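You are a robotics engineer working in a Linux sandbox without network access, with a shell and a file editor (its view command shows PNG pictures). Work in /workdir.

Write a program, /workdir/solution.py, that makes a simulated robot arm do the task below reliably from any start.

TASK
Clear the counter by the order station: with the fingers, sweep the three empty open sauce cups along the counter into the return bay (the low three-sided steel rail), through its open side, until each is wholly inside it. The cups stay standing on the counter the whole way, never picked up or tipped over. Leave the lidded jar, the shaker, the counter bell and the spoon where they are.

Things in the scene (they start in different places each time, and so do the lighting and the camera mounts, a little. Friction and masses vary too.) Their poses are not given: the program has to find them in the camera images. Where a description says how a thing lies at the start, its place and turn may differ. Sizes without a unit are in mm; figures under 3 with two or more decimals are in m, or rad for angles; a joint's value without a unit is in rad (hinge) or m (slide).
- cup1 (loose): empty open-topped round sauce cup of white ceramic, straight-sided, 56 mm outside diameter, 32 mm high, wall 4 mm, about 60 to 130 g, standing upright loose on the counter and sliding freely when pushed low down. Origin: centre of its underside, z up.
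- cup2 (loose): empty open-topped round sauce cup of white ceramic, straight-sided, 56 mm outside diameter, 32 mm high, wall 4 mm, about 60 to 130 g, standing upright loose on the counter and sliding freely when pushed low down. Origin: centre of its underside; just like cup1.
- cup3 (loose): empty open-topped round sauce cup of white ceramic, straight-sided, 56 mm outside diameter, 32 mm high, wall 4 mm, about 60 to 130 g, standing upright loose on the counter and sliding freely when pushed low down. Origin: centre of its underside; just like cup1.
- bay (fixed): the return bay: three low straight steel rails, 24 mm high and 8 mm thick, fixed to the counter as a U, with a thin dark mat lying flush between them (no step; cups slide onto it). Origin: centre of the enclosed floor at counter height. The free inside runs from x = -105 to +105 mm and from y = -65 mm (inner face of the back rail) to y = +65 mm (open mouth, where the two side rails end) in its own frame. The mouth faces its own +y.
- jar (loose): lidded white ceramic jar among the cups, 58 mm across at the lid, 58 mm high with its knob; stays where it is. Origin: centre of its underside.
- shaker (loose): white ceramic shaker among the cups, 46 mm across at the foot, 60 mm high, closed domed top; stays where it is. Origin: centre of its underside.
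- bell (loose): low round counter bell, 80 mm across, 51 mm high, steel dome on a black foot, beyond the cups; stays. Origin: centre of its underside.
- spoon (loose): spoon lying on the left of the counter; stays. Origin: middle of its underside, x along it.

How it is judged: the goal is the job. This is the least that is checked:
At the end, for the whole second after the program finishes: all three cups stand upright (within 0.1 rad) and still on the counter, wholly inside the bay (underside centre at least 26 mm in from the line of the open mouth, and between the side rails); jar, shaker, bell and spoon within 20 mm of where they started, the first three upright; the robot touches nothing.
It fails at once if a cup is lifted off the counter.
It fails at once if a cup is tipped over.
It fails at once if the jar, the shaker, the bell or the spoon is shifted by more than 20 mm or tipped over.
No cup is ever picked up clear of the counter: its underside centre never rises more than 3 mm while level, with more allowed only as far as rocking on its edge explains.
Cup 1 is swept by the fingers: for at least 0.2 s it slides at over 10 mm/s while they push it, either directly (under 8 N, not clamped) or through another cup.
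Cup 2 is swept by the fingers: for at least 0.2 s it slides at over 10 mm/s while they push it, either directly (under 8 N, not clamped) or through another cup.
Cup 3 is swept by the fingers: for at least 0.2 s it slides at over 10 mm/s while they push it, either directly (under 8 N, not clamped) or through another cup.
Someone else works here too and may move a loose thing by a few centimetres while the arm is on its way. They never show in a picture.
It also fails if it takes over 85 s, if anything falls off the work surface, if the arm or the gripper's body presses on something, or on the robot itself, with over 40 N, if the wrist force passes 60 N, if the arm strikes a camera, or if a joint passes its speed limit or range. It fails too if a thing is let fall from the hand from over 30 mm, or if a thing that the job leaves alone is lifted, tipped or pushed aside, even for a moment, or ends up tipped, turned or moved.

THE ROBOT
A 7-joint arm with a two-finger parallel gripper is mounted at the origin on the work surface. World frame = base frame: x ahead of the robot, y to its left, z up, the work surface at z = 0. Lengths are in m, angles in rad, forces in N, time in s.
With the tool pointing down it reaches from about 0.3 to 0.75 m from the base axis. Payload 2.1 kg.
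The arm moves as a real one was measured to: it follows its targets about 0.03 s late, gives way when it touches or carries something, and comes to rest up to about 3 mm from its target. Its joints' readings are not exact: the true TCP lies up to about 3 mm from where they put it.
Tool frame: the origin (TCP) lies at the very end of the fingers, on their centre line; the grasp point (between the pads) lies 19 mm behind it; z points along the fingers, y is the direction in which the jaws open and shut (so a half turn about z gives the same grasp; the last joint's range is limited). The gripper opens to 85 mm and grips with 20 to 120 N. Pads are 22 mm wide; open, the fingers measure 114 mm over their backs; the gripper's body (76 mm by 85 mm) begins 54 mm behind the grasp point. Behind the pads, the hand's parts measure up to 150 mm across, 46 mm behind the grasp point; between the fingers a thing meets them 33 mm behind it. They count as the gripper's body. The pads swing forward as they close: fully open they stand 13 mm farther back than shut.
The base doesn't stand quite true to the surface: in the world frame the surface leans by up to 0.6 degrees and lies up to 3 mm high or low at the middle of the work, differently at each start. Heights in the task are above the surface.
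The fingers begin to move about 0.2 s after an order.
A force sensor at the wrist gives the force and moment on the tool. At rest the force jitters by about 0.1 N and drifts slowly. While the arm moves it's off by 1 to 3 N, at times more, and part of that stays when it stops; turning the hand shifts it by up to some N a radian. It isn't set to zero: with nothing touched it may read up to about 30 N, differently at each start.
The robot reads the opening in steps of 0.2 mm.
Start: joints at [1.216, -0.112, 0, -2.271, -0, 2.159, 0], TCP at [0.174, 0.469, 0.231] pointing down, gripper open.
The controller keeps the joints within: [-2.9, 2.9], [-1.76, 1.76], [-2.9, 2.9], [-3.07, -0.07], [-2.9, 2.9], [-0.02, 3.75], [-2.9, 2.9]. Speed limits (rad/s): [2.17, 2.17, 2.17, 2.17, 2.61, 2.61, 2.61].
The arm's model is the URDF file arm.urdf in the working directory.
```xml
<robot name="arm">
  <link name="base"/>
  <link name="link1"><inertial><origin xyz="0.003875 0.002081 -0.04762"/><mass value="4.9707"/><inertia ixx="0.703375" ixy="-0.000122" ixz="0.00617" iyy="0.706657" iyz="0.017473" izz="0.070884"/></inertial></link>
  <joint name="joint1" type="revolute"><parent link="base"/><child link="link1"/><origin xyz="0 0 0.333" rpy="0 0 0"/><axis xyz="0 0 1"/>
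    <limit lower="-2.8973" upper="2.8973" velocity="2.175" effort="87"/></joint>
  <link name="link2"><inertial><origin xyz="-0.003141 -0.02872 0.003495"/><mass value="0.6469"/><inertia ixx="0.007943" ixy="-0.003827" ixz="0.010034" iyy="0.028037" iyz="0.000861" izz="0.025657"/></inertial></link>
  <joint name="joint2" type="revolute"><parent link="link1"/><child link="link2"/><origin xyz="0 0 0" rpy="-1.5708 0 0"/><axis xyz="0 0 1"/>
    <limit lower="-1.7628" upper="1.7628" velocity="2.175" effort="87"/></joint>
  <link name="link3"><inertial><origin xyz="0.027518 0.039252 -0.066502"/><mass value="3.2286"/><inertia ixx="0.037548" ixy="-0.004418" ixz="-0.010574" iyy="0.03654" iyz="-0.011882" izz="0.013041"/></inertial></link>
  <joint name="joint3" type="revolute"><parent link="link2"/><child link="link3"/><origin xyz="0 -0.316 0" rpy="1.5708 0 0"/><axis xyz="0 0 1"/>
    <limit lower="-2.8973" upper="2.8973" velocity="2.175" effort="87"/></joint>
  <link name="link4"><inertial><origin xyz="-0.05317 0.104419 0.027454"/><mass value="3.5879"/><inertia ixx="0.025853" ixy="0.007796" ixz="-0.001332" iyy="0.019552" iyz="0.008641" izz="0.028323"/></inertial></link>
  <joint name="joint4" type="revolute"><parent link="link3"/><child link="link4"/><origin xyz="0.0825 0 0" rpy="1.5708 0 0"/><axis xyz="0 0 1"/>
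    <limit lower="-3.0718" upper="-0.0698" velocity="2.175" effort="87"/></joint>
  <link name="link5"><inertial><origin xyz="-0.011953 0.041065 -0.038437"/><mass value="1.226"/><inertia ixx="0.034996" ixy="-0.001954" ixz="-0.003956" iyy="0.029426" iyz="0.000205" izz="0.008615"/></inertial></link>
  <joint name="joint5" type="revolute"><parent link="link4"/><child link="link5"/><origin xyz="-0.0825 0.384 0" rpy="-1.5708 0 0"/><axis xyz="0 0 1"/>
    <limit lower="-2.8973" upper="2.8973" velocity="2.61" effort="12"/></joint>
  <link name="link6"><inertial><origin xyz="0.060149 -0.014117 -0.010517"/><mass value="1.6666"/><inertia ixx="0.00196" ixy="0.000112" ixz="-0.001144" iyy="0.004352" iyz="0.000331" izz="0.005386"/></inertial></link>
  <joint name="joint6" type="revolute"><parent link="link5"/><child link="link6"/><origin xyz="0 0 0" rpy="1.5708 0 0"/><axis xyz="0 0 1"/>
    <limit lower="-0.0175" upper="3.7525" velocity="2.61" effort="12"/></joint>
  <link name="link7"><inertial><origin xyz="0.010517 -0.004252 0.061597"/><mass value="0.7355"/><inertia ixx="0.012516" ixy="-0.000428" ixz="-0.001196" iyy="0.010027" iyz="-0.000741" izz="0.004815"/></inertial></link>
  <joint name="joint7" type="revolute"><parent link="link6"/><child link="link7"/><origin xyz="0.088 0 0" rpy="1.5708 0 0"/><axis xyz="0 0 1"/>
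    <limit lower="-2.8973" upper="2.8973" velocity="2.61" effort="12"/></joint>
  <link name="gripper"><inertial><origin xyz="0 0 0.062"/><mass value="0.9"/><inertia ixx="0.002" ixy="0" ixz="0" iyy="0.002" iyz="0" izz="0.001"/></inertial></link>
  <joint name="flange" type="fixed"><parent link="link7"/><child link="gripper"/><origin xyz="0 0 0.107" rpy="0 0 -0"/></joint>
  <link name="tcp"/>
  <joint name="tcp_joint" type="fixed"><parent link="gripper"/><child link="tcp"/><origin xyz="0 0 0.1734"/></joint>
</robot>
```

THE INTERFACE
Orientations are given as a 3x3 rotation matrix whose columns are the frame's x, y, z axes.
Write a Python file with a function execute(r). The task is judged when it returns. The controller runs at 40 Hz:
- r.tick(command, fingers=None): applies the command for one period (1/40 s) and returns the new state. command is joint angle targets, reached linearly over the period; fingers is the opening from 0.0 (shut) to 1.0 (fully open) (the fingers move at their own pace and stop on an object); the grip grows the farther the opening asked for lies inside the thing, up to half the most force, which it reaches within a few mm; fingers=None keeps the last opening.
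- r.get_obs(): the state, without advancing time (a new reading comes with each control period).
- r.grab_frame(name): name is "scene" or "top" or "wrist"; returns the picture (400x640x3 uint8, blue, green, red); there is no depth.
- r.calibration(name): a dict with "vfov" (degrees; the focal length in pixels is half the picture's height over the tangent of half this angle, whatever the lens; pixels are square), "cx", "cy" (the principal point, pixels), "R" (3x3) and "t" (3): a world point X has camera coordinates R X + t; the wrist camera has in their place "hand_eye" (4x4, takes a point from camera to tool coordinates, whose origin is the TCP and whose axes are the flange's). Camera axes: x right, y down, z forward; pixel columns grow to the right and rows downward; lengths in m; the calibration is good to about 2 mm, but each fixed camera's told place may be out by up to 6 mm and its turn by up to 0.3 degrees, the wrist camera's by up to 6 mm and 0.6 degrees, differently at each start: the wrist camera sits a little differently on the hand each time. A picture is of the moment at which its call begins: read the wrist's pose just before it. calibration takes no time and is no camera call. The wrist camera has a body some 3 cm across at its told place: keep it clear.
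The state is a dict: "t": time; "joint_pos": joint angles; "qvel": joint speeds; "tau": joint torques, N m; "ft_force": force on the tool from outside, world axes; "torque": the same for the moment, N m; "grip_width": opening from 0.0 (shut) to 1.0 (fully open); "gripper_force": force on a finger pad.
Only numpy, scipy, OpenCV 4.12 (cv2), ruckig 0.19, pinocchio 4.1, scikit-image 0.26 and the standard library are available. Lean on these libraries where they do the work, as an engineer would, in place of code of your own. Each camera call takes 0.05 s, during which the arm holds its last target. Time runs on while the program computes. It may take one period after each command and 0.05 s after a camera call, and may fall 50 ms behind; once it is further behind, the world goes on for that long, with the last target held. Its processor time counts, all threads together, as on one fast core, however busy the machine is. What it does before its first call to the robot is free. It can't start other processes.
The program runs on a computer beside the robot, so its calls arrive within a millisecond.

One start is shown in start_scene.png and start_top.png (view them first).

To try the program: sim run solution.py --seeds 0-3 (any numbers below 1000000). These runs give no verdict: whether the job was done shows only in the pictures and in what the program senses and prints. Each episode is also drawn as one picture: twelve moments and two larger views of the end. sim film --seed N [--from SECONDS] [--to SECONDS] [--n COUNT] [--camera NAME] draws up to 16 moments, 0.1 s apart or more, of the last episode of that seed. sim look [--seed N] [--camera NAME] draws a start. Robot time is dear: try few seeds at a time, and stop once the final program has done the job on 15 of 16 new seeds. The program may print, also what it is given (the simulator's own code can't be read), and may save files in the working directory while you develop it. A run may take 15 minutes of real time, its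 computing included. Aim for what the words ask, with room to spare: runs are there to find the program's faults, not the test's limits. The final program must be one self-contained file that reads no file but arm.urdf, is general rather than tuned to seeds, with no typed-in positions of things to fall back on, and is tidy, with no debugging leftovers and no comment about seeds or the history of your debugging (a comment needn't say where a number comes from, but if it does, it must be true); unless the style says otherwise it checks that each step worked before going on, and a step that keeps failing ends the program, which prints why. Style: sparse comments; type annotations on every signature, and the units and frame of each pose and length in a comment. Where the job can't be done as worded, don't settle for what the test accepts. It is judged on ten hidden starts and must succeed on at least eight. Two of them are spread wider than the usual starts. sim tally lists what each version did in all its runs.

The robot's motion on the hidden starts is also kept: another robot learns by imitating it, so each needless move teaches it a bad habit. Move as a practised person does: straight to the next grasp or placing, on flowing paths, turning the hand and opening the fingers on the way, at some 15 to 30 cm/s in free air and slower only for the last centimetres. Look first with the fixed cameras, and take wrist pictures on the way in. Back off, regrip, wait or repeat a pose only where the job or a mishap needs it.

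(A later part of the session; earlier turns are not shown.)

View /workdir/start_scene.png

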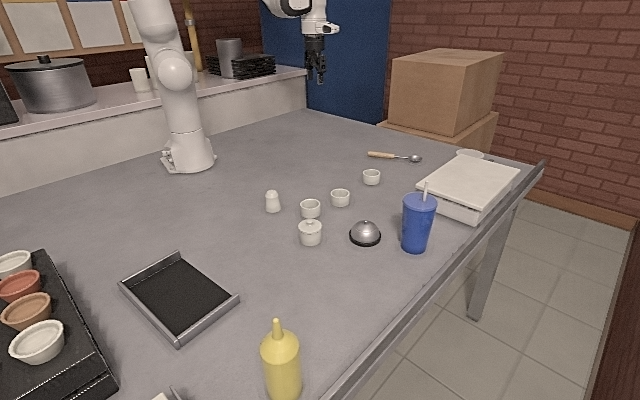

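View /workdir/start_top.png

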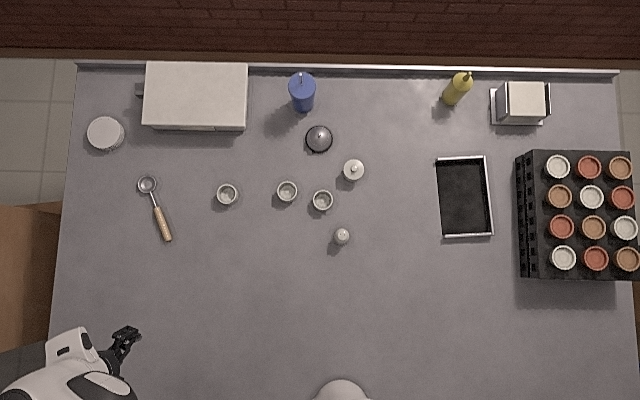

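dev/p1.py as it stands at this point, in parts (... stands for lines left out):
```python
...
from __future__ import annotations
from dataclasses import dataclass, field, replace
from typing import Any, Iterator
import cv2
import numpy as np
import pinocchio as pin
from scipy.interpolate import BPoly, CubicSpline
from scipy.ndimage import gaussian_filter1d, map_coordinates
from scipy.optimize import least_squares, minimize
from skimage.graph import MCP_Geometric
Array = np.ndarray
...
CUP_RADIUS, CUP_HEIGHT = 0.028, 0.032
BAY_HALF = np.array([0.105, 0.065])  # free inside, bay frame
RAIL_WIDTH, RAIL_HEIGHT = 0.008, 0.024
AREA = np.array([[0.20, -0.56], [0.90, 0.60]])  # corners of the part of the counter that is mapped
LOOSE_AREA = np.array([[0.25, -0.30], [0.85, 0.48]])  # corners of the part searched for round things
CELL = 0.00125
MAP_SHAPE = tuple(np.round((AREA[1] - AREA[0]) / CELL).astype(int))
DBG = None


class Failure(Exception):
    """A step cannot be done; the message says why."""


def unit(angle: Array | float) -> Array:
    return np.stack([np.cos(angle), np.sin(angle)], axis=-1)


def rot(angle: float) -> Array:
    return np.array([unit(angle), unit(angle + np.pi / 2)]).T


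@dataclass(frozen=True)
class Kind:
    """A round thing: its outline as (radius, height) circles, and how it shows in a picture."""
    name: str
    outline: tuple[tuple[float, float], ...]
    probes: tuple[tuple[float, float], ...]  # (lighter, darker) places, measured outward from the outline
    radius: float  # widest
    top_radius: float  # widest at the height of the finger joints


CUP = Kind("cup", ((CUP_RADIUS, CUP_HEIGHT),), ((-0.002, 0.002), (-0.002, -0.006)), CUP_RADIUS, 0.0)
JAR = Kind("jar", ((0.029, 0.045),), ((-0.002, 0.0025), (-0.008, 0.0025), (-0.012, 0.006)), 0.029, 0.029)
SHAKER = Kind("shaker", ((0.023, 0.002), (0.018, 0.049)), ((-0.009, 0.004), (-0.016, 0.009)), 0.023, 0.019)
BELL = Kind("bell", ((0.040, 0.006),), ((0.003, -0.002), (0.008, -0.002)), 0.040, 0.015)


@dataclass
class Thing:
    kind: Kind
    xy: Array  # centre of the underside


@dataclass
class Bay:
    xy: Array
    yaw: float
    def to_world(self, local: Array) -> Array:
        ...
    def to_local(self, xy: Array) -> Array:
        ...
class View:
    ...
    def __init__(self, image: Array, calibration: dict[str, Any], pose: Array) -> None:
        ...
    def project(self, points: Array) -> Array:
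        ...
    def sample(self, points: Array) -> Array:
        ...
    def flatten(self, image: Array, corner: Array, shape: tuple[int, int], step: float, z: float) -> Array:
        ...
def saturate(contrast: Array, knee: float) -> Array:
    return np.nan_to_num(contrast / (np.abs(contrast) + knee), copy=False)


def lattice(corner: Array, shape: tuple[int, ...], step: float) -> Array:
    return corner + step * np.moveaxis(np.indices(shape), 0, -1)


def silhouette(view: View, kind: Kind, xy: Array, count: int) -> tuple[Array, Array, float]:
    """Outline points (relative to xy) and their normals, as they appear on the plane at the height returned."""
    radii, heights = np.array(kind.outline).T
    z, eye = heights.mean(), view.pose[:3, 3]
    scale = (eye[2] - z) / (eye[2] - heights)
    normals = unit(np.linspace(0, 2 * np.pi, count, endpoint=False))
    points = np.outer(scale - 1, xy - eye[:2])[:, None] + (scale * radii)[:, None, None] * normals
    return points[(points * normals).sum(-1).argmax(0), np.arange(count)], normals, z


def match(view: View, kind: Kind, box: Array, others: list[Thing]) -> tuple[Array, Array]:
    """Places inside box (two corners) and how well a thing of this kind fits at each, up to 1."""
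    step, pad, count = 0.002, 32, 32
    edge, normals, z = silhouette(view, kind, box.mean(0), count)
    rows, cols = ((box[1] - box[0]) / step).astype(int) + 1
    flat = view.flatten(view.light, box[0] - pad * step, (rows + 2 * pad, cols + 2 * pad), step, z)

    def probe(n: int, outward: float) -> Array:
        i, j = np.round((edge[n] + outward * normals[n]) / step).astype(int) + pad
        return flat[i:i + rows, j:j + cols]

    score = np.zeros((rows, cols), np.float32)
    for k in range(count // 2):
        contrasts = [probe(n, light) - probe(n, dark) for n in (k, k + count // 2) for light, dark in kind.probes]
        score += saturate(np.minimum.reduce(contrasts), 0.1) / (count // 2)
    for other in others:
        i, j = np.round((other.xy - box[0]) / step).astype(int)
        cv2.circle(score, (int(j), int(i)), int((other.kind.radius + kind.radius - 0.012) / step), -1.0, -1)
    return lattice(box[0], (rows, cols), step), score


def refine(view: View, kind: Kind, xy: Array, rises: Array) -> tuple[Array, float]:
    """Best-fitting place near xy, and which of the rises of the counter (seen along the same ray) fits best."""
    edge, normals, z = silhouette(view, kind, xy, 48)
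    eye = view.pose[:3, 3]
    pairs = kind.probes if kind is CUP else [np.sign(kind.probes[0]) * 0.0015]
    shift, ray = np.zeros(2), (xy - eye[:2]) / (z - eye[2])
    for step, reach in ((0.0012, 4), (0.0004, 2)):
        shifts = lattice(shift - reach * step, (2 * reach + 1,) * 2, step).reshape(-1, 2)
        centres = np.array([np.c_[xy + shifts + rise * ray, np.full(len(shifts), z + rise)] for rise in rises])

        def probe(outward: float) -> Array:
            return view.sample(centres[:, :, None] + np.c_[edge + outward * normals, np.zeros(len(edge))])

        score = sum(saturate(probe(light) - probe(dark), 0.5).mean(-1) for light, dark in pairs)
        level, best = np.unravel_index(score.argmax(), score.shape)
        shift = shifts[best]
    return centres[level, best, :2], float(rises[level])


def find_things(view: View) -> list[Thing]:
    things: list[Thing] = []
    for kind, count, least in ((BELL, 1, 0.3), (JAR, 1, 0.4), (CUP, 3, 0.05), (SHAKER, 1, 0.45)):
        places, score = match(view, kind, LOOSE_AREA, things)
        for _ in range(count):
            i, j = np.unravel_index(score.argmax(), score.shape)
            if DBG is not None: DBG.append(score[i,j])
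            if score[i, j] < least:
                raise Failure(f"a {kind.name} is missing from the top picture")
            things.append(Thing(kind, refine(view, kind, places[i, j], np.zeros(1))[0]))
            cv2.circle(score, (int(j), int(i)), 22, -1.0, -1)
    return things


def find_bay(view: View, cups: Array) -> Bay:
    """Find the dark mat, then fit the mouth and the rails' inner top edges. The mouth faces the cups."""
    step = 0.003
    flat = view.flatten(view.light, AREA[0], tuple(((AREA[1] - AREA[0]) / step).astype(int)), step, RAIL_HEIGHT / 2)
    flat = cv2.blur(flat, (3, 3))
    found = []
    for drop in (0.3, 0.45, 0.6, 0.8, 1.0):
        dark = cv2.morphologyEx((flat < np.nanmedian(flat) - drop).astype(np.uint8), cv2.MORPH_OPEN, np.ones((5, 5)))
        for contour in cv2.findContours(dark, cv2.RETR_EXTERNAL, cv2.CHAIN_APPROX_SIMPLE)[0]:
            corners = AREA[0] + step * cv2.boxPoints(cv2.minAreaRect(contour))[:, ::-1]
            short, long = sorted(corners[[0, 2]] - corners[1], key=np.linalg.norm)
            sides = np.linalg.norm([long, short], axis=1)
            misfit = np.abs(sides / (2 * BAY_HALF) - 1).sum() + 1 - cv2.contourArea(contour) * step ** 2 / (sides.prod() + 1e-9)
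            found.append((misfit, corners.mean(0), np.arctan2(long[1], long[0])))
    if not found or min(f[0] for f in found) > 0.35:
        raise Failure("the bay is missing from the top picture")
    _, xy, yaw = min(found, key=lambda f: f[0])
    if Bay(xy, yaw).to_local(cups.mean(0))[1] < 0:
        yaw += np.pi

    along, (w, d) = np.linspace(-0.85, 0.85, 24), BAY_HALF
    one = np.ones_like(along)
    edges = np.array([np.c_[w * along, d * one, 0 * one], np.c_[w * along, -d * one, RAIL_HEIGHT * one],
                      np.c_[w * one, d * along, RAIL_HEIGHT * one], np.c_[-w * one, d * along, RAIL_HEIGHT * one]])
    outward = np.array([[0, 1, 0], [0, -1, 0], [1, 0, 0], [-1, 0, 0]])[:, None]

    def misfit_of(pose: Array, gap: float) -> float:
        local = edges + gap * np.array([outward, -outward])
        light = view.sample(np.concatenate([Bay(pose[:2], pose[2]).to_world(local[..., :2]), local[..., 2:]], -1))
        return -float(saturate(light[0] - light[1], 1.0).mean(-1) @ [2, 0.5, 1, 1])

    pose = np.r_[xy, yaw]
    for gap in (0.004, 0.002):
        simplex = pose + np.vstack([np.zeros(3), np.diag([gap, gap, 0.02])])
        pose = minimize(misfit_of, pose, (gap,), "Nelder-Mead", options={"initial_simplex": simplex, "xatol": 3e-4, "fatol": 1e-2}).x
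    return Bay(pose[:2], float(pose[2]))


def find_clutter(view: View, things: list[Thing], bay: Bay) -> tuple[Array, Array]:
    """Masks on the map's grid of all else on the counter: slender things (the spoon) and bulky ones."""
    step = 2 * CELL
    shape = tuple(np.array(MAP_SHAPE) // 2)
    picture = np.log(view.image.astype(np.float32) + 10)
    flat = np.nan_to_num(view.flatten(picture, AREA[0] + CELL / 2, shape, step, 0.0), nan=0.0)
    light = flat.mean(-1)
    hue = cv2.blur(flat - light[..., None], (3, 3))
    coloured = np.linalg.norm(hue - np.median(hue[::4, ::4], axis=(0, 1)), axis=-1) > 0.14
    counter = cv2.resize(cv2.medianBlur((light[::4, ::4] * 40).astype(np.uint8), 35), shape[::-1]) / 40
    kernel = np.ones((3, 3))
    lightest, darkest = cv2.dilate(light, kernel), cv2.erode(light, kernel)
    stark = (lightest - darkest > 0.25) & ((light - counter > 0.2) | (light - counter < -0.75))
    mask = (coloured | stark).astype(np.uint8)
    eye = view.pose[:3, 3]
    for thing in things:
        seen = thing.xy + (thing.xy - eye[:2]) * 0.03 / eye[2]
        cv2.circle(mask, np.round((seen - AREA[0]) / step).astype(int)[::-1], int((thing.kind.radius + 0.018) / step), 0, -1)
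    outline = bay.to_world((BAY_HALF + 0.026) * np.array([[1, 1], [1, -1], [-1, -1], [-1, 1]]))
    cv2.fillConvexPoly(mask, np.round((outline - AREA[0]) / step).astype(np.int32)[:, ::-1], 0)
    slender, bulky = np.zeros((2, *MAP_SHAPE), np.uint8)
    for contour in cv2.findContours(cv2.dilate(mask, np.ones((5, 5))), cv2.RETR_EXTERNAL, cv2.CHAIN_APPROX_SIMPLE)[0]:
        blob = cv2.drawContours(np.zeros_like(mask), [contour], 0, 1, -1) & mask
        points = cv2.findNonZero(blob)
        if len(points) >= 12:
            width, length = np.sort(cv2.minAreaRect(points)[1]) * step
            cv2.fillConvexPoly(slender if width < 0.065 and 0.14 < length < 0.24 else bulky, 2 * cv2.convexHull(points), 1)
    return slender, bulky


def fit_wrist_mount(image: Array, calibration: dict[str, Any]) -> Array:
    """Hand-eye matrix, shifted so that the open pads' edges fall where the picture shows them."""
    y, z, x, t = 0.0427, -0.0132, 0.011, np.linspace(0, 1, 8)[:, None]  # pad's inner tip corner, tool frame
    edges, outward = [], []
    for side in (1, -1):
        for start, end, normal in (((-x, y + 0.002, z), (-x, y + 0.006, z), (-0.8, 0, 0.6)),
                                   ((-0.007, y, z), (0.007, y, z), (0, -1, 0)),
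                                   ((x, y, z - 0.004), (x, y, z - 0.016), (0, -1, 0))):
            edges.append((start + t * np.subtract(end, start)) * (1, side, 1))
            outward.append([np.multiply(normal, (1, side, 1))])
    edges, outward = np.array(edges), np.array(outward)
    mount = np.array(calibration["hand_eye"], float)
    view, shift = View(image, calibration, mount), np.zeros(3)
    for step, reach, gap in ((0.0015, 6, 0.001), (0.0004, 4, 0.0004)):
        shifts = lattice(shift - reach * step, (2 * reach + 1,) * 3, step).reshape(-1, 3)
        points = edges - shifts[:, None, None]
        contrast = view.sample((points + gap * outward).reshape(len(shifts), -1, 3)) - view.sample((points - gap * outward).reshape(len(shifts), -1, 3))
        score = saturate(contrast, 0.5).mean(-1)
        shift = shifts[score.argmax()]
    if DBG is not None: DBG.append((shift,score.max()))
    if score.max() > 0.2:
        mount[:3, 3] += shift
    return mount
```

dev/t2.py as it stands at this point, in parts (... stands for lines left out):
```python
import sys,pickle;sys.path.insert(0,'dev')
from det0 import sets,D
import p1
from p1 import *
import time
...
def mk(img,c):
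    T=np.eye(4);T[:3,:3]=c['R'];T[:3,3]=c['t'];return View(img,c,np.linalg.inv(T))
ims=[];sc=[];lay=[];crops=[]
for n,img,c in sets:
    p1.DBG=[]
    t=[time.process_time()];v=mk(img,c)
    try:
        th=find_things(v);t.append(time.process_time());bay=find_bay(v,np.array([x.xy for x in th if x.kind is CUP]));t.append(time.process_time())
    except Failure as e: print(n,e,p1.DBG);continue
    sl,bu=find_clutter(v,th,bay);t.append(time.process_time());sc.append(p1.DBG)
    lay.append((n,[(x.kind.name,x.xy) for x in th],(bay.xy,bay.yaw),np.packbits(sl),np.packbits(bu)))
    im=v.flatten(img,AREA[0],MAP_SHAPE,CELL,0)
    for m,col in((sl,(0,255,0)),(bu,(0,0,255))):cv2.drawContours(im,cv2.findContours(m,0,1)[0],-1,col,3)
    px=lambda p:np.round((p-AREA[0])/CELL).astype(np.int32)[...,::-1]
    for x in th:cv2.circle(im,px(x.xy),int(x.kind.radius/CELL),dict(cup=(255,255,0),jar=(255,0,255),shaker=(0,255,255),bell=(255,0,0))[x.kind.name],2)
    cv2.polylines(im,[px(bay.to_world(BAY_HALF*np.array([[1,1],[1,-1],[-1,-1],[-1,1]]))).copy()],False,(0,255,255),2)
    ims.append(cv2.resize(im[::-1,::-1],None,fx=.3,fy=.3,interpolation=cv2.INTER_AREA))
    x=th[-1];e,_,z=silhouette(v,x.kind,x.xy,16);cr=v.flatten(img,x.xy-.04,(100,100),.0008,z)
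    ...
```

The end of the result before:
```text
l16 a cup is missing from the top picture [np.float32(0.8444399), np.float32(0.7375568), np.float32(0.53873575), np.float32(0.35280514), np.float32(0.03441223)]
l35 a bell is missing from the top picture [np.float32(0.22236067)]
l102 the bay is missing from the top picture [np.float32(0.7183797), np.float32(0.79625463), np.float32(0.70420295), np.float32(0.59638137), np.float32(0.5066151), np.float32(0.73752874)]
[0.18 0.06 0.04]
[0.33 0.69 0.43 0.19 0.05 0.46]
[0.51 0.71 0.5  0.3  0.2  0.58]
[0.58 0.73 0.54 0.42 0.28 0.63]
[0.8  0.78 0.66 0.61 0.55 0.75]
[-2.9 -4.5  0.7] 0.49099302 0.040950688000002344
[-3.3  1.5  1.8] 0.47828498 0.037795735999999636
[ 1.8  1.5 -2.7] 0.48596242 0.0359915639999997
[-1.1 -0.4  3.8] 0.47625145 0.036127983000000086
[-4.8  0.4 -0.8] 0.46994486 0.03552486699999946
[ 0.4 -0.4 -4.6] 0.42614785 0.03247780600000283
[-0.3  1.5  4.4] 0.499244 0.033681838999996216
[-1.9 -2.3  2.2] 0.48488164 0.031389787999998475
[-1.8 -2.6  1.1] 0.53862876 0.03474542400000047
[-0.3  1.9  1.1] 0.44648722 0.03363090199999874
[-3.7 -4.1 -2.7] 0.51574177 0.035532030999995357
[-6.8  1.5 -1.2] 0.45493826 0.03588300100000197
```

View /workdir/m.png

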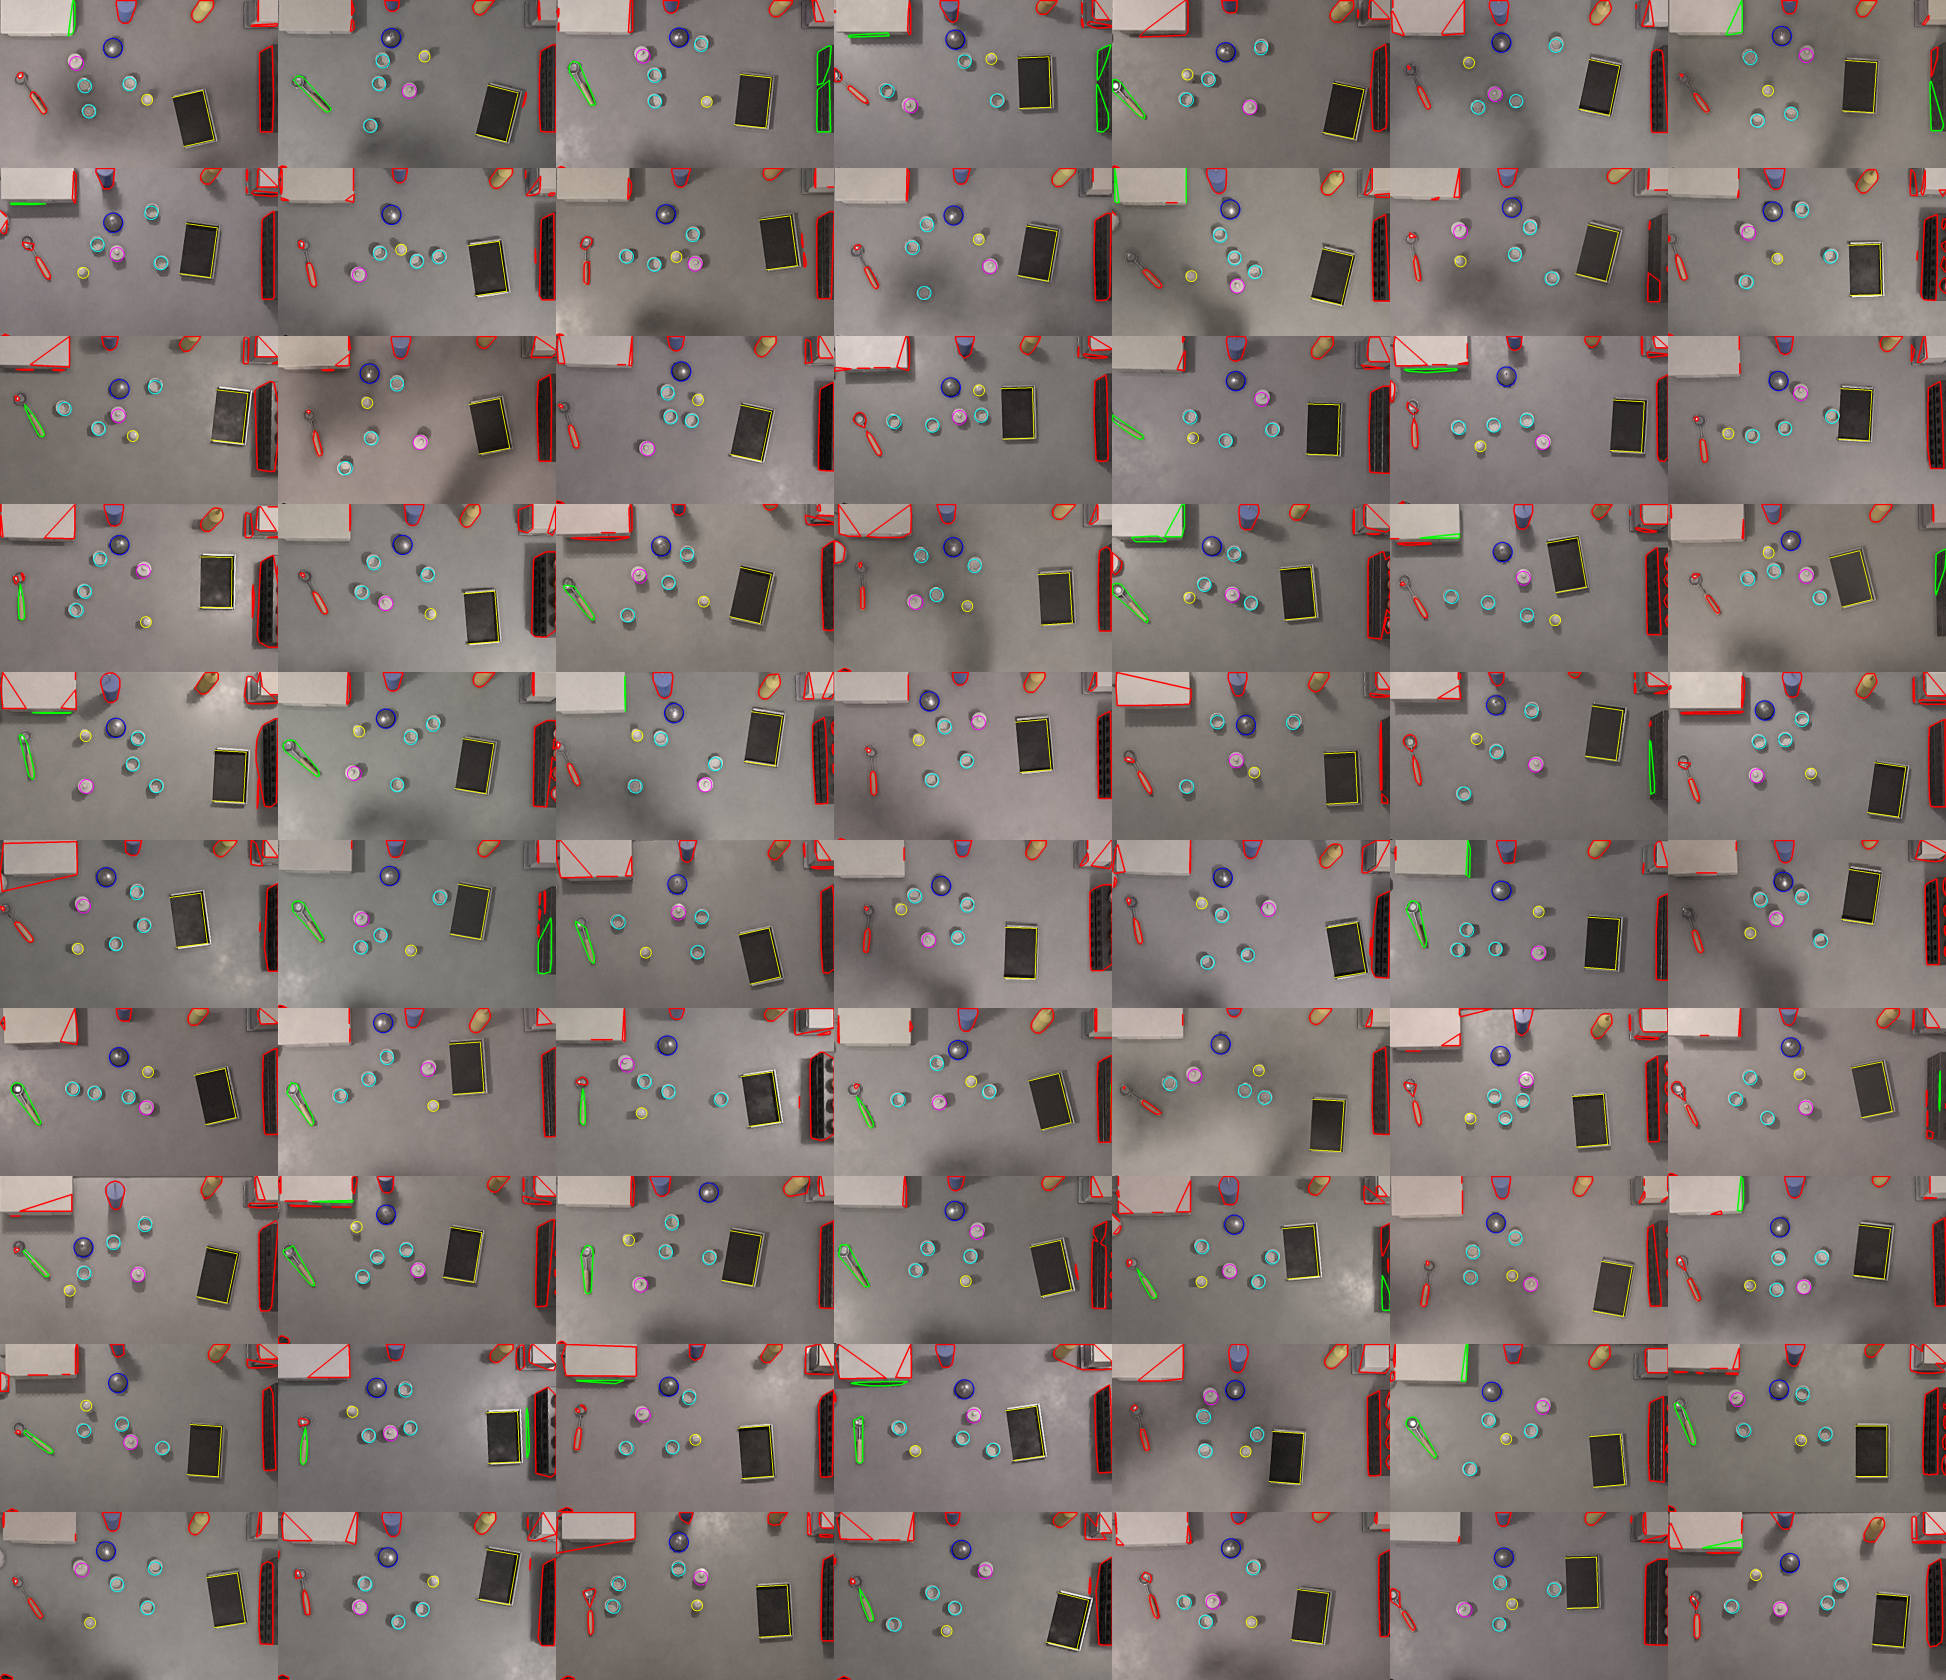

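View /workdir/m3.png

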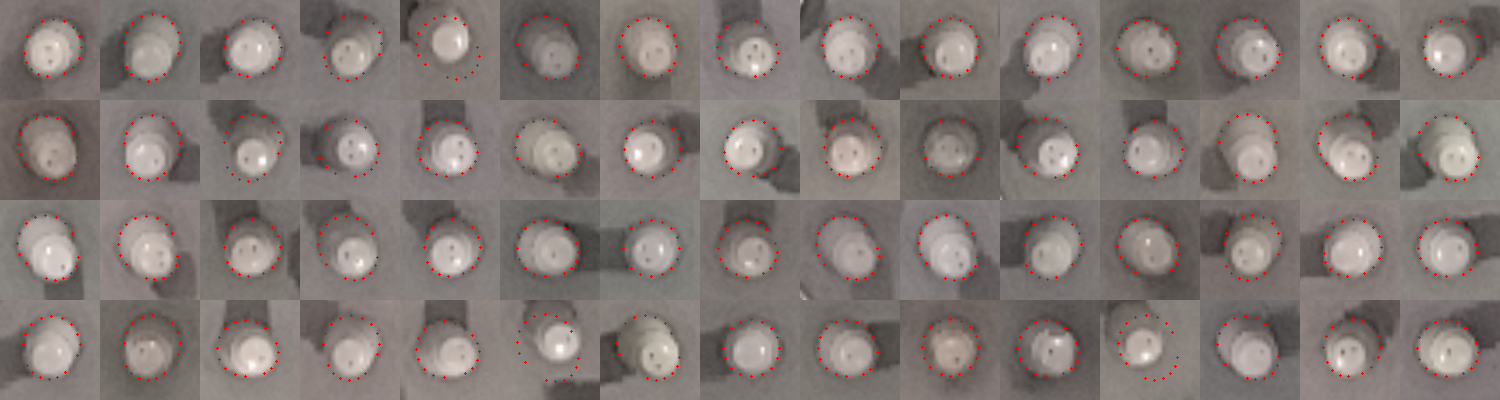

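```bash
cd /workdir; python3 -c "
import cv2,numpy as np
cv2.imwrite('m.png',np.vstack([cv2.resize(cv2.imread(f'looks/look_{k}.png')[100:290,130:560],None,fx=3,fy=3,interpolation=cv2.INTER_CUBIC) for k in(16,35,102)]))"
```

View /workdir/m.png

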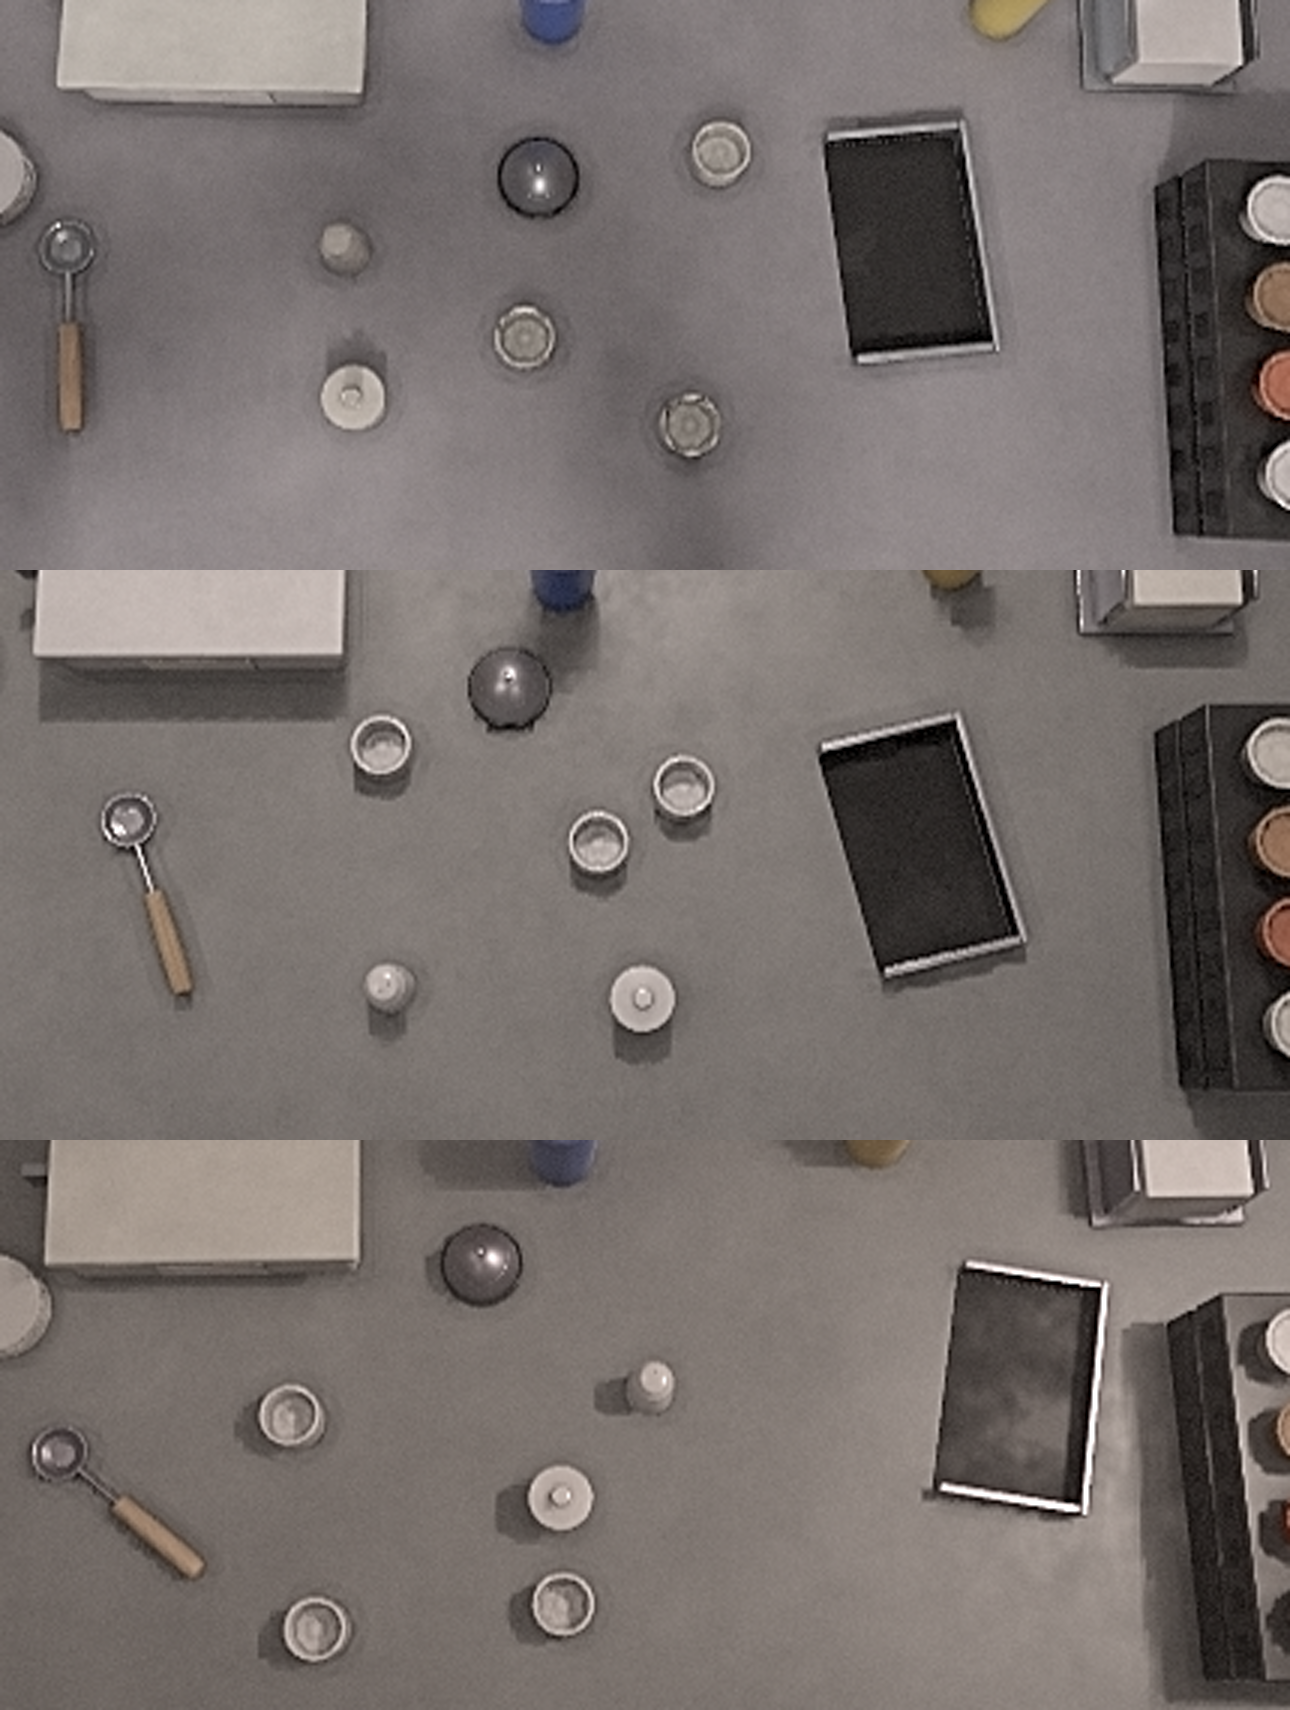

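```bash
cd /workdir; python3 - <<'E'
s=open('dev/p1.py').read()
a=s.index('@dataclass(frozen=True)\nclass Kind');b=s.index('@dataclass\nclass Thing')
s=s[:a]+'''@dataclass(frozen=True)
class Kind:
    """A round thing, known in pictures by a level circle and the shades across it."""
    name: str
    height: float  # of the circle
    probes: tuple[tuple[float, float], ...]  # pairs of radii: lighter, darker
    edges: tuple[tuple[float, float], ...]  # the same, close on either side of its sharp edges
    least: float  # lowest believable match
    radius: float  # widest
    top_radius: float  # widest at the height of the finger joints


RIM = ((0.026, 0.030), (0.026, 0.022))
CUP = Kind("cup", CUP_HEIGHT, RIM, RIM, 0.22, CUP_RADIUS, 0.0)
JAR = Kind("jar", 0.045, ((0.027, 0.0315), (0.021, 0.0315), (0.017, 0.035)), ((0.0275, 0.0305),), 0.5, 0.029, 0.029)
SHAKER = Kind("shaker", 0.055, ((0.012, 0.027), (0.005, 0.032)), ((0.012, 0.017), (0.016, 0.021)), 0.45, 0.023, 0.019)
BELL = Kind("bell", 0.006, ((0.045, 0.038), (0.050, 0.038)), ((0.042, 0.039),), 0.35, 0.040, 0.015)


'''+s[b:]
a=s.index('def silhouette');b=s.index('    along, (w, d)')
s=s[:a]+'''def match(view: View, kind: Kind, box: Array, others: list[Thing]) -> tuple[Array, Array]:
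    """Places inside box (two corners) and how well a thing of this kind fits at each, up to 1."""
    step, pad = 0.002, 26
    rows, cols = ((box[1] - box[0]) / step).astype(int) + 1
    flat = view.flatten(view.light, box[0] - pad * step, (rows + 2 * pad, cols + 2 * pad), step, kind.height)

    def probe(offset: Array) -> Array:
        i, j = np.round(offset / step).astype(int) + pad
        return flat[i:i + rows, j:j + cols]

    # Asking for both sides at once rejects straight edges and corners; a rim is distinct enough without.
    sides, span = ((1,), 2 * np.pi) if kind is CUP else ((1, -1), np.pi)
    normals = unit(np.linspace(0, span, 32 // len(sides), endpoint=False))
    score = np.zeros((rows, cols), np.float32)
    for normal in normals:
        contrasts = [probe(side * light * normal) - probe(side * dark * normal)
                     for side in sides for light, dark in kind.probes]
        score += saturate(np.minimum.reduce(contrasts), 0.1) / len(normals)
    for other in others:
        i, j = np.round((other.xy - box[0]) / step).astype(int)
        cv2.circle(score, (int(j), int(i)), int((other.kind.radius + kind.radius - 0.012) / step), -1.0, -1)
    return lattice(box[0], (rows, cols), step), score


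def refine(view: View, kind: Kind, xy: Array, rises: Array) -> tuple[Array, float]:
    """Best-fitting place near xy, and which of the given heights of the counter suits its size best."""
    normals = np.c_[unit(np.linspace(0, 2 * np.pi, 48, endpoint=False)), np.zeros(48)]
    eye = view.pose[:3, 3]
    shift, ray = np.zeros(2), (xy - eye[:2]) / (kind.height - eye[2])
    for step, reach in ((0.0012, 4), (0.0004, 2)):
        shifts = lattice(shift - reach * step, (2 * reach + 1,) * 2, step).reshape(-1, 2)
        centres = np.array([np.c_[xy + shifts + rise * ray, np.full(len(shifts), kind.height + rise)]
                            for rise in rises])[:, :, None]
        score = sum(saturate(view.sample(centres + light * normals) - view.sample(centres + dark * normals), 0.5).mean(-1)
                    for light, dark in kind.edges)
        level, best = np.unravel_index(score.argmax(), score.shape)
        shift = shifts[best]
    return centres[level, best, 0, :2], float(rises[level])


def find_things(view: View) -> list[Thing]:
    things: list[Thing] = []
    for kind, count in ((BELL, 1), (JAR, 1), (CUP, 3), (SHAKER, 1)):
        places, score = match(view, kind, LOOSE_AREA, things)
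        for _ in range(count):
            i, j = np.unravel_index(score.argmax(), score.shape)
            DBG.append(score[i,j])
            if score[i, j] < kind.least:
                raise Failure(f"a {kind.name} is missing from the top picture")
            things.append(Thing(kind, refine(view, kind, places[i, j], np.zeros(1))[0]))
            cv2.circle(score, (int(j), int(i)), 22, -1.0, -1)
        DBG.append(score.max())
    return things


def find_bay(view: View, cups: Array) -> Bay:
    """Find the mat's four dark-to-light edges, then fit the mouth and the rails. The mouth faces the cups."""
    step, size = 0.005, 250
    centre = AREA.mean(0)
    flat = view.flatten(cv2.blur(view.light, (2, 2), anchor=(0, 0)), centre - step * size / 2, (size, size), step, RAIL_HEIGHT / 2)
    flat = np.nan_to_num(flat, nan=0.0)
    n, m = np.round(BAY_HALF / step).astype(int)
    found = []
    for yaw in np.radians(np.arange(0, 180, 5)):
        back = np.c_[rot(yaw), size / 2 - rot(yaw) @ [size / 2, size / 2]]
        turned = cv2.warpAffine(flat, back[::-1][:, [1, 0, 2]], (size, size), flags=cv2.INTER_LINEAR | cv2.WARP_INVERSE_MAP)
        ends = cv2.blur(saturate(np.roll(turned, -1, 0) - np.roll(turned, 1, 0), 0.3), (2 * m - 3, 1))
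        sides = cv2.blur(saturate(np.roll(turned, -1, 1) - np.roll(turned, 1, 1), 0.3), (1, 2 * n - 3))
        score = np.minimum.reduce([np.roll(ends, -n, 0), -np.roll(ends, n, 0), np.roll(sides, -m, 1), -np.roll(sides, m + 1, 1)])
        cell = np.array(np.unravel_index(score.argmax(), score.shape))
        found.append((score.max(), centre + rot(yaw) @ (cell - size / 2) * step, yaw))
    best, xy, yaw = max(found, key=lambda f: f[0])
    DBG.append(best);DBG.append(max(f[0] for f in found if np.linalg.norm(f[1]-xy)>.05))
    if best < 0.2:
        raise Failure("the bay is missing from the top picture")
    if Bay(xy, yaw).to_local(cups.mean(0))[1] < 0:
        yaw += np.pi

'''+s[b:]
a=s.index('def find_clutter');b=s.index('def fit_wrist_mount')
s=s[:a]+'''def find_clutter(view: View, things: list[Thing], bay: Bay) -> tuple[Array, Array]:
    """Masks on the map's grid: the spoon, and whatever else stands on the counter."""
    step, shape = 2 * CELL, (MAP_SHAPE[0] // 2, MAP_SHAPE[1] // 2)
    flat = view.flatten(np.log(view.image.astype(np.float32) + 10), AREA[0], shape, step, 0.0)
    light = flat.mean(-1)
    hue = cv2.blur(flat - light[..., None], (3, 3))
    hue -= np.nanmedian(hue[::4, ::4], axis=(0, 1))
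    light = np.nan_to_num(light - np.nanmedian(light[::4, ::4]))
    contrast = cv2.morphologyEx(light, cv2.MORPH_GRADIENT, np.ones((3, 3)))
    coloured = np.linalg.norm(hue, axis=-1) > 0.14

    unknown = np.ones(shape, np.uint8)
    eye = view.pose[:3, 3]
    for thing in things:
        seen = thing.xy + (thing.xy - eye[:2]) * 0.03 / eye[2]
        cv2.circle(unknown, pixel(seen, step), int((thing.kind.radius + 0.018) / step), 0, -1)
    cv2.fillConvexPoly(unknown, pixel(bay.to_world((BAY_HALF + 0.035) * SQUARE), step), 0)

    spoon, bulky = np.zeros((2, *MAP_SHAPE), np.uint8)
    for blob in blobs(unknown & coloured & (hue[..., 2] > hue[..., 0])):
        centre, axes = cv2.PCACompute(blob.astype(np.float32), None)
        along, across = ((blob - centre) @ axes.T * step).T
        if 0.07 < np.ptp(along) < 0.13 and np.ptp(across) < 0.03:
            # The wooden handle; the bowl lies beyond the end where the picture is busier.
            def busy(axis: Array) -> float:
                spots = lattice(centre[0] + axis * 0.12 / step - 8, (17, 17), 1.0)
                return map_coordinates(contrast * unknown, [spots[..., 1], spots[..., 0]], order=0).mean()

            axis = max(axes[0], -axes[0], key=busy)
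            butt, bowl = (centre[0] + axis * reach / step for reach in (-0.045, 0.120))
            for mask, scale, value, extra in ((spoon, 2, 1, 0.0), (unknown, 1, 0, 0.012)):
                start, end = (np.round(p * scale).astype(int) for p in (butt, bowl))
                cv2.line(mask, start, end, value, int(2 * (0.012 + extra) * scale / step))
                cv2.circle(mask, end, int((0.028 + extra) * scale / step), value, -1)
    # Glare and shadows on the counter differ from things by their soft edges or their weak shade.
    for mask in (coloured, light < -0.8, light > 0.2, light > 0.35):
        for blob in blobs(unknown & mask):
            if mask is coloured or (contrast[blob[:, 1], blob[:, 0]] > 0.22).sum() > 25:
                inner = np.zeros(shape, np.uint8)
                inner[blob[:, 1], blob[:, 0]] = 1
                sharp = cv2.findNonZero(inner & (coloured | (contrast > 0.15)))
                cv2.fillConvexPoly(bulky, 2 * cv2.convexHull(sharp), 1)
    return spoon, bulky


def blobs(mask: Array) -> Iterator[Array]:
    """Pixels (column, row) of each connected patch that is more than a speck."""
    _, labels, stats, _ = cv2.connectedComponentsWithStats(mask.astype(np.uint8))
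    for label in np.flatnonzero(stats[1:, cv2.CC_STAT_AREA] > 30) + 1:
        yield cv2.findNonZero((labels == label).astype(np.uint8))[:, 0]


def pixel(xy: Array, step: float = CELL) -> Array:
    """(column, row) of world points on the map."""
    return np.round((xy - AREA[0]) / step).astype(np.int32)[..., ::-1].copy()


'''+s[b:]
s=s.replace("DBG = None","DBG = []\nSQUARE = np.array([[1, 1], [1, -1], [-1, -1], [-1, 1]])")
open('dev/p1.py','w').write(s)
s=open('dev/t2.py').read()
s=s.replace("e,_,z=silhouette(v,x.kind,x.xy,16)","e=unit(np.arange(16)*np.pi/8)*.018;z=.055")
open('dev/t2.py','w').write(s)
E
python3 dev/t2.py | head -12
```

View /workdir/m2.png

View /workdir/m3.png

```text
[0.13 0.11 0.03]
[0.63 0.22 0.69 0.   0.57 0.47 0.36 0.03 0.68 0.17 0.34 0.12]
[0.68 0.23 0.71 0.01 0.63 0.5  0.43 0.03 0.7  0.19 0.5  0.14]
[0.75 0.24 0.73 0.01 0.64 0.57 0.5  0.04 0.71 0.21 0.52 0.15]
[0.84 0.29 0.78 0.1  0.72 0.69 0.65 0.06 0.77 0.33 0.72 0.21]
[-2.9 -4.5  0.7] 0.49099302 0.03773333600000228
[-3.3  1.5  1.8] 0.47828498 0.03481186600000541
[ 1.8  1.5 -2.7] 0.48596242 0.03594861200000565
[-1.1 -0.4  3.8] 0.47625145 0.03348281200000258
[-4.8  0.4 -0.8] 0.46994486 0.034817875999998193
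[ 0.4 -0.4 -4.6] 0.42614785 0.0351121550000002
[-0.3  1.5  4.4] 0.499244 0.03547622500000358
```

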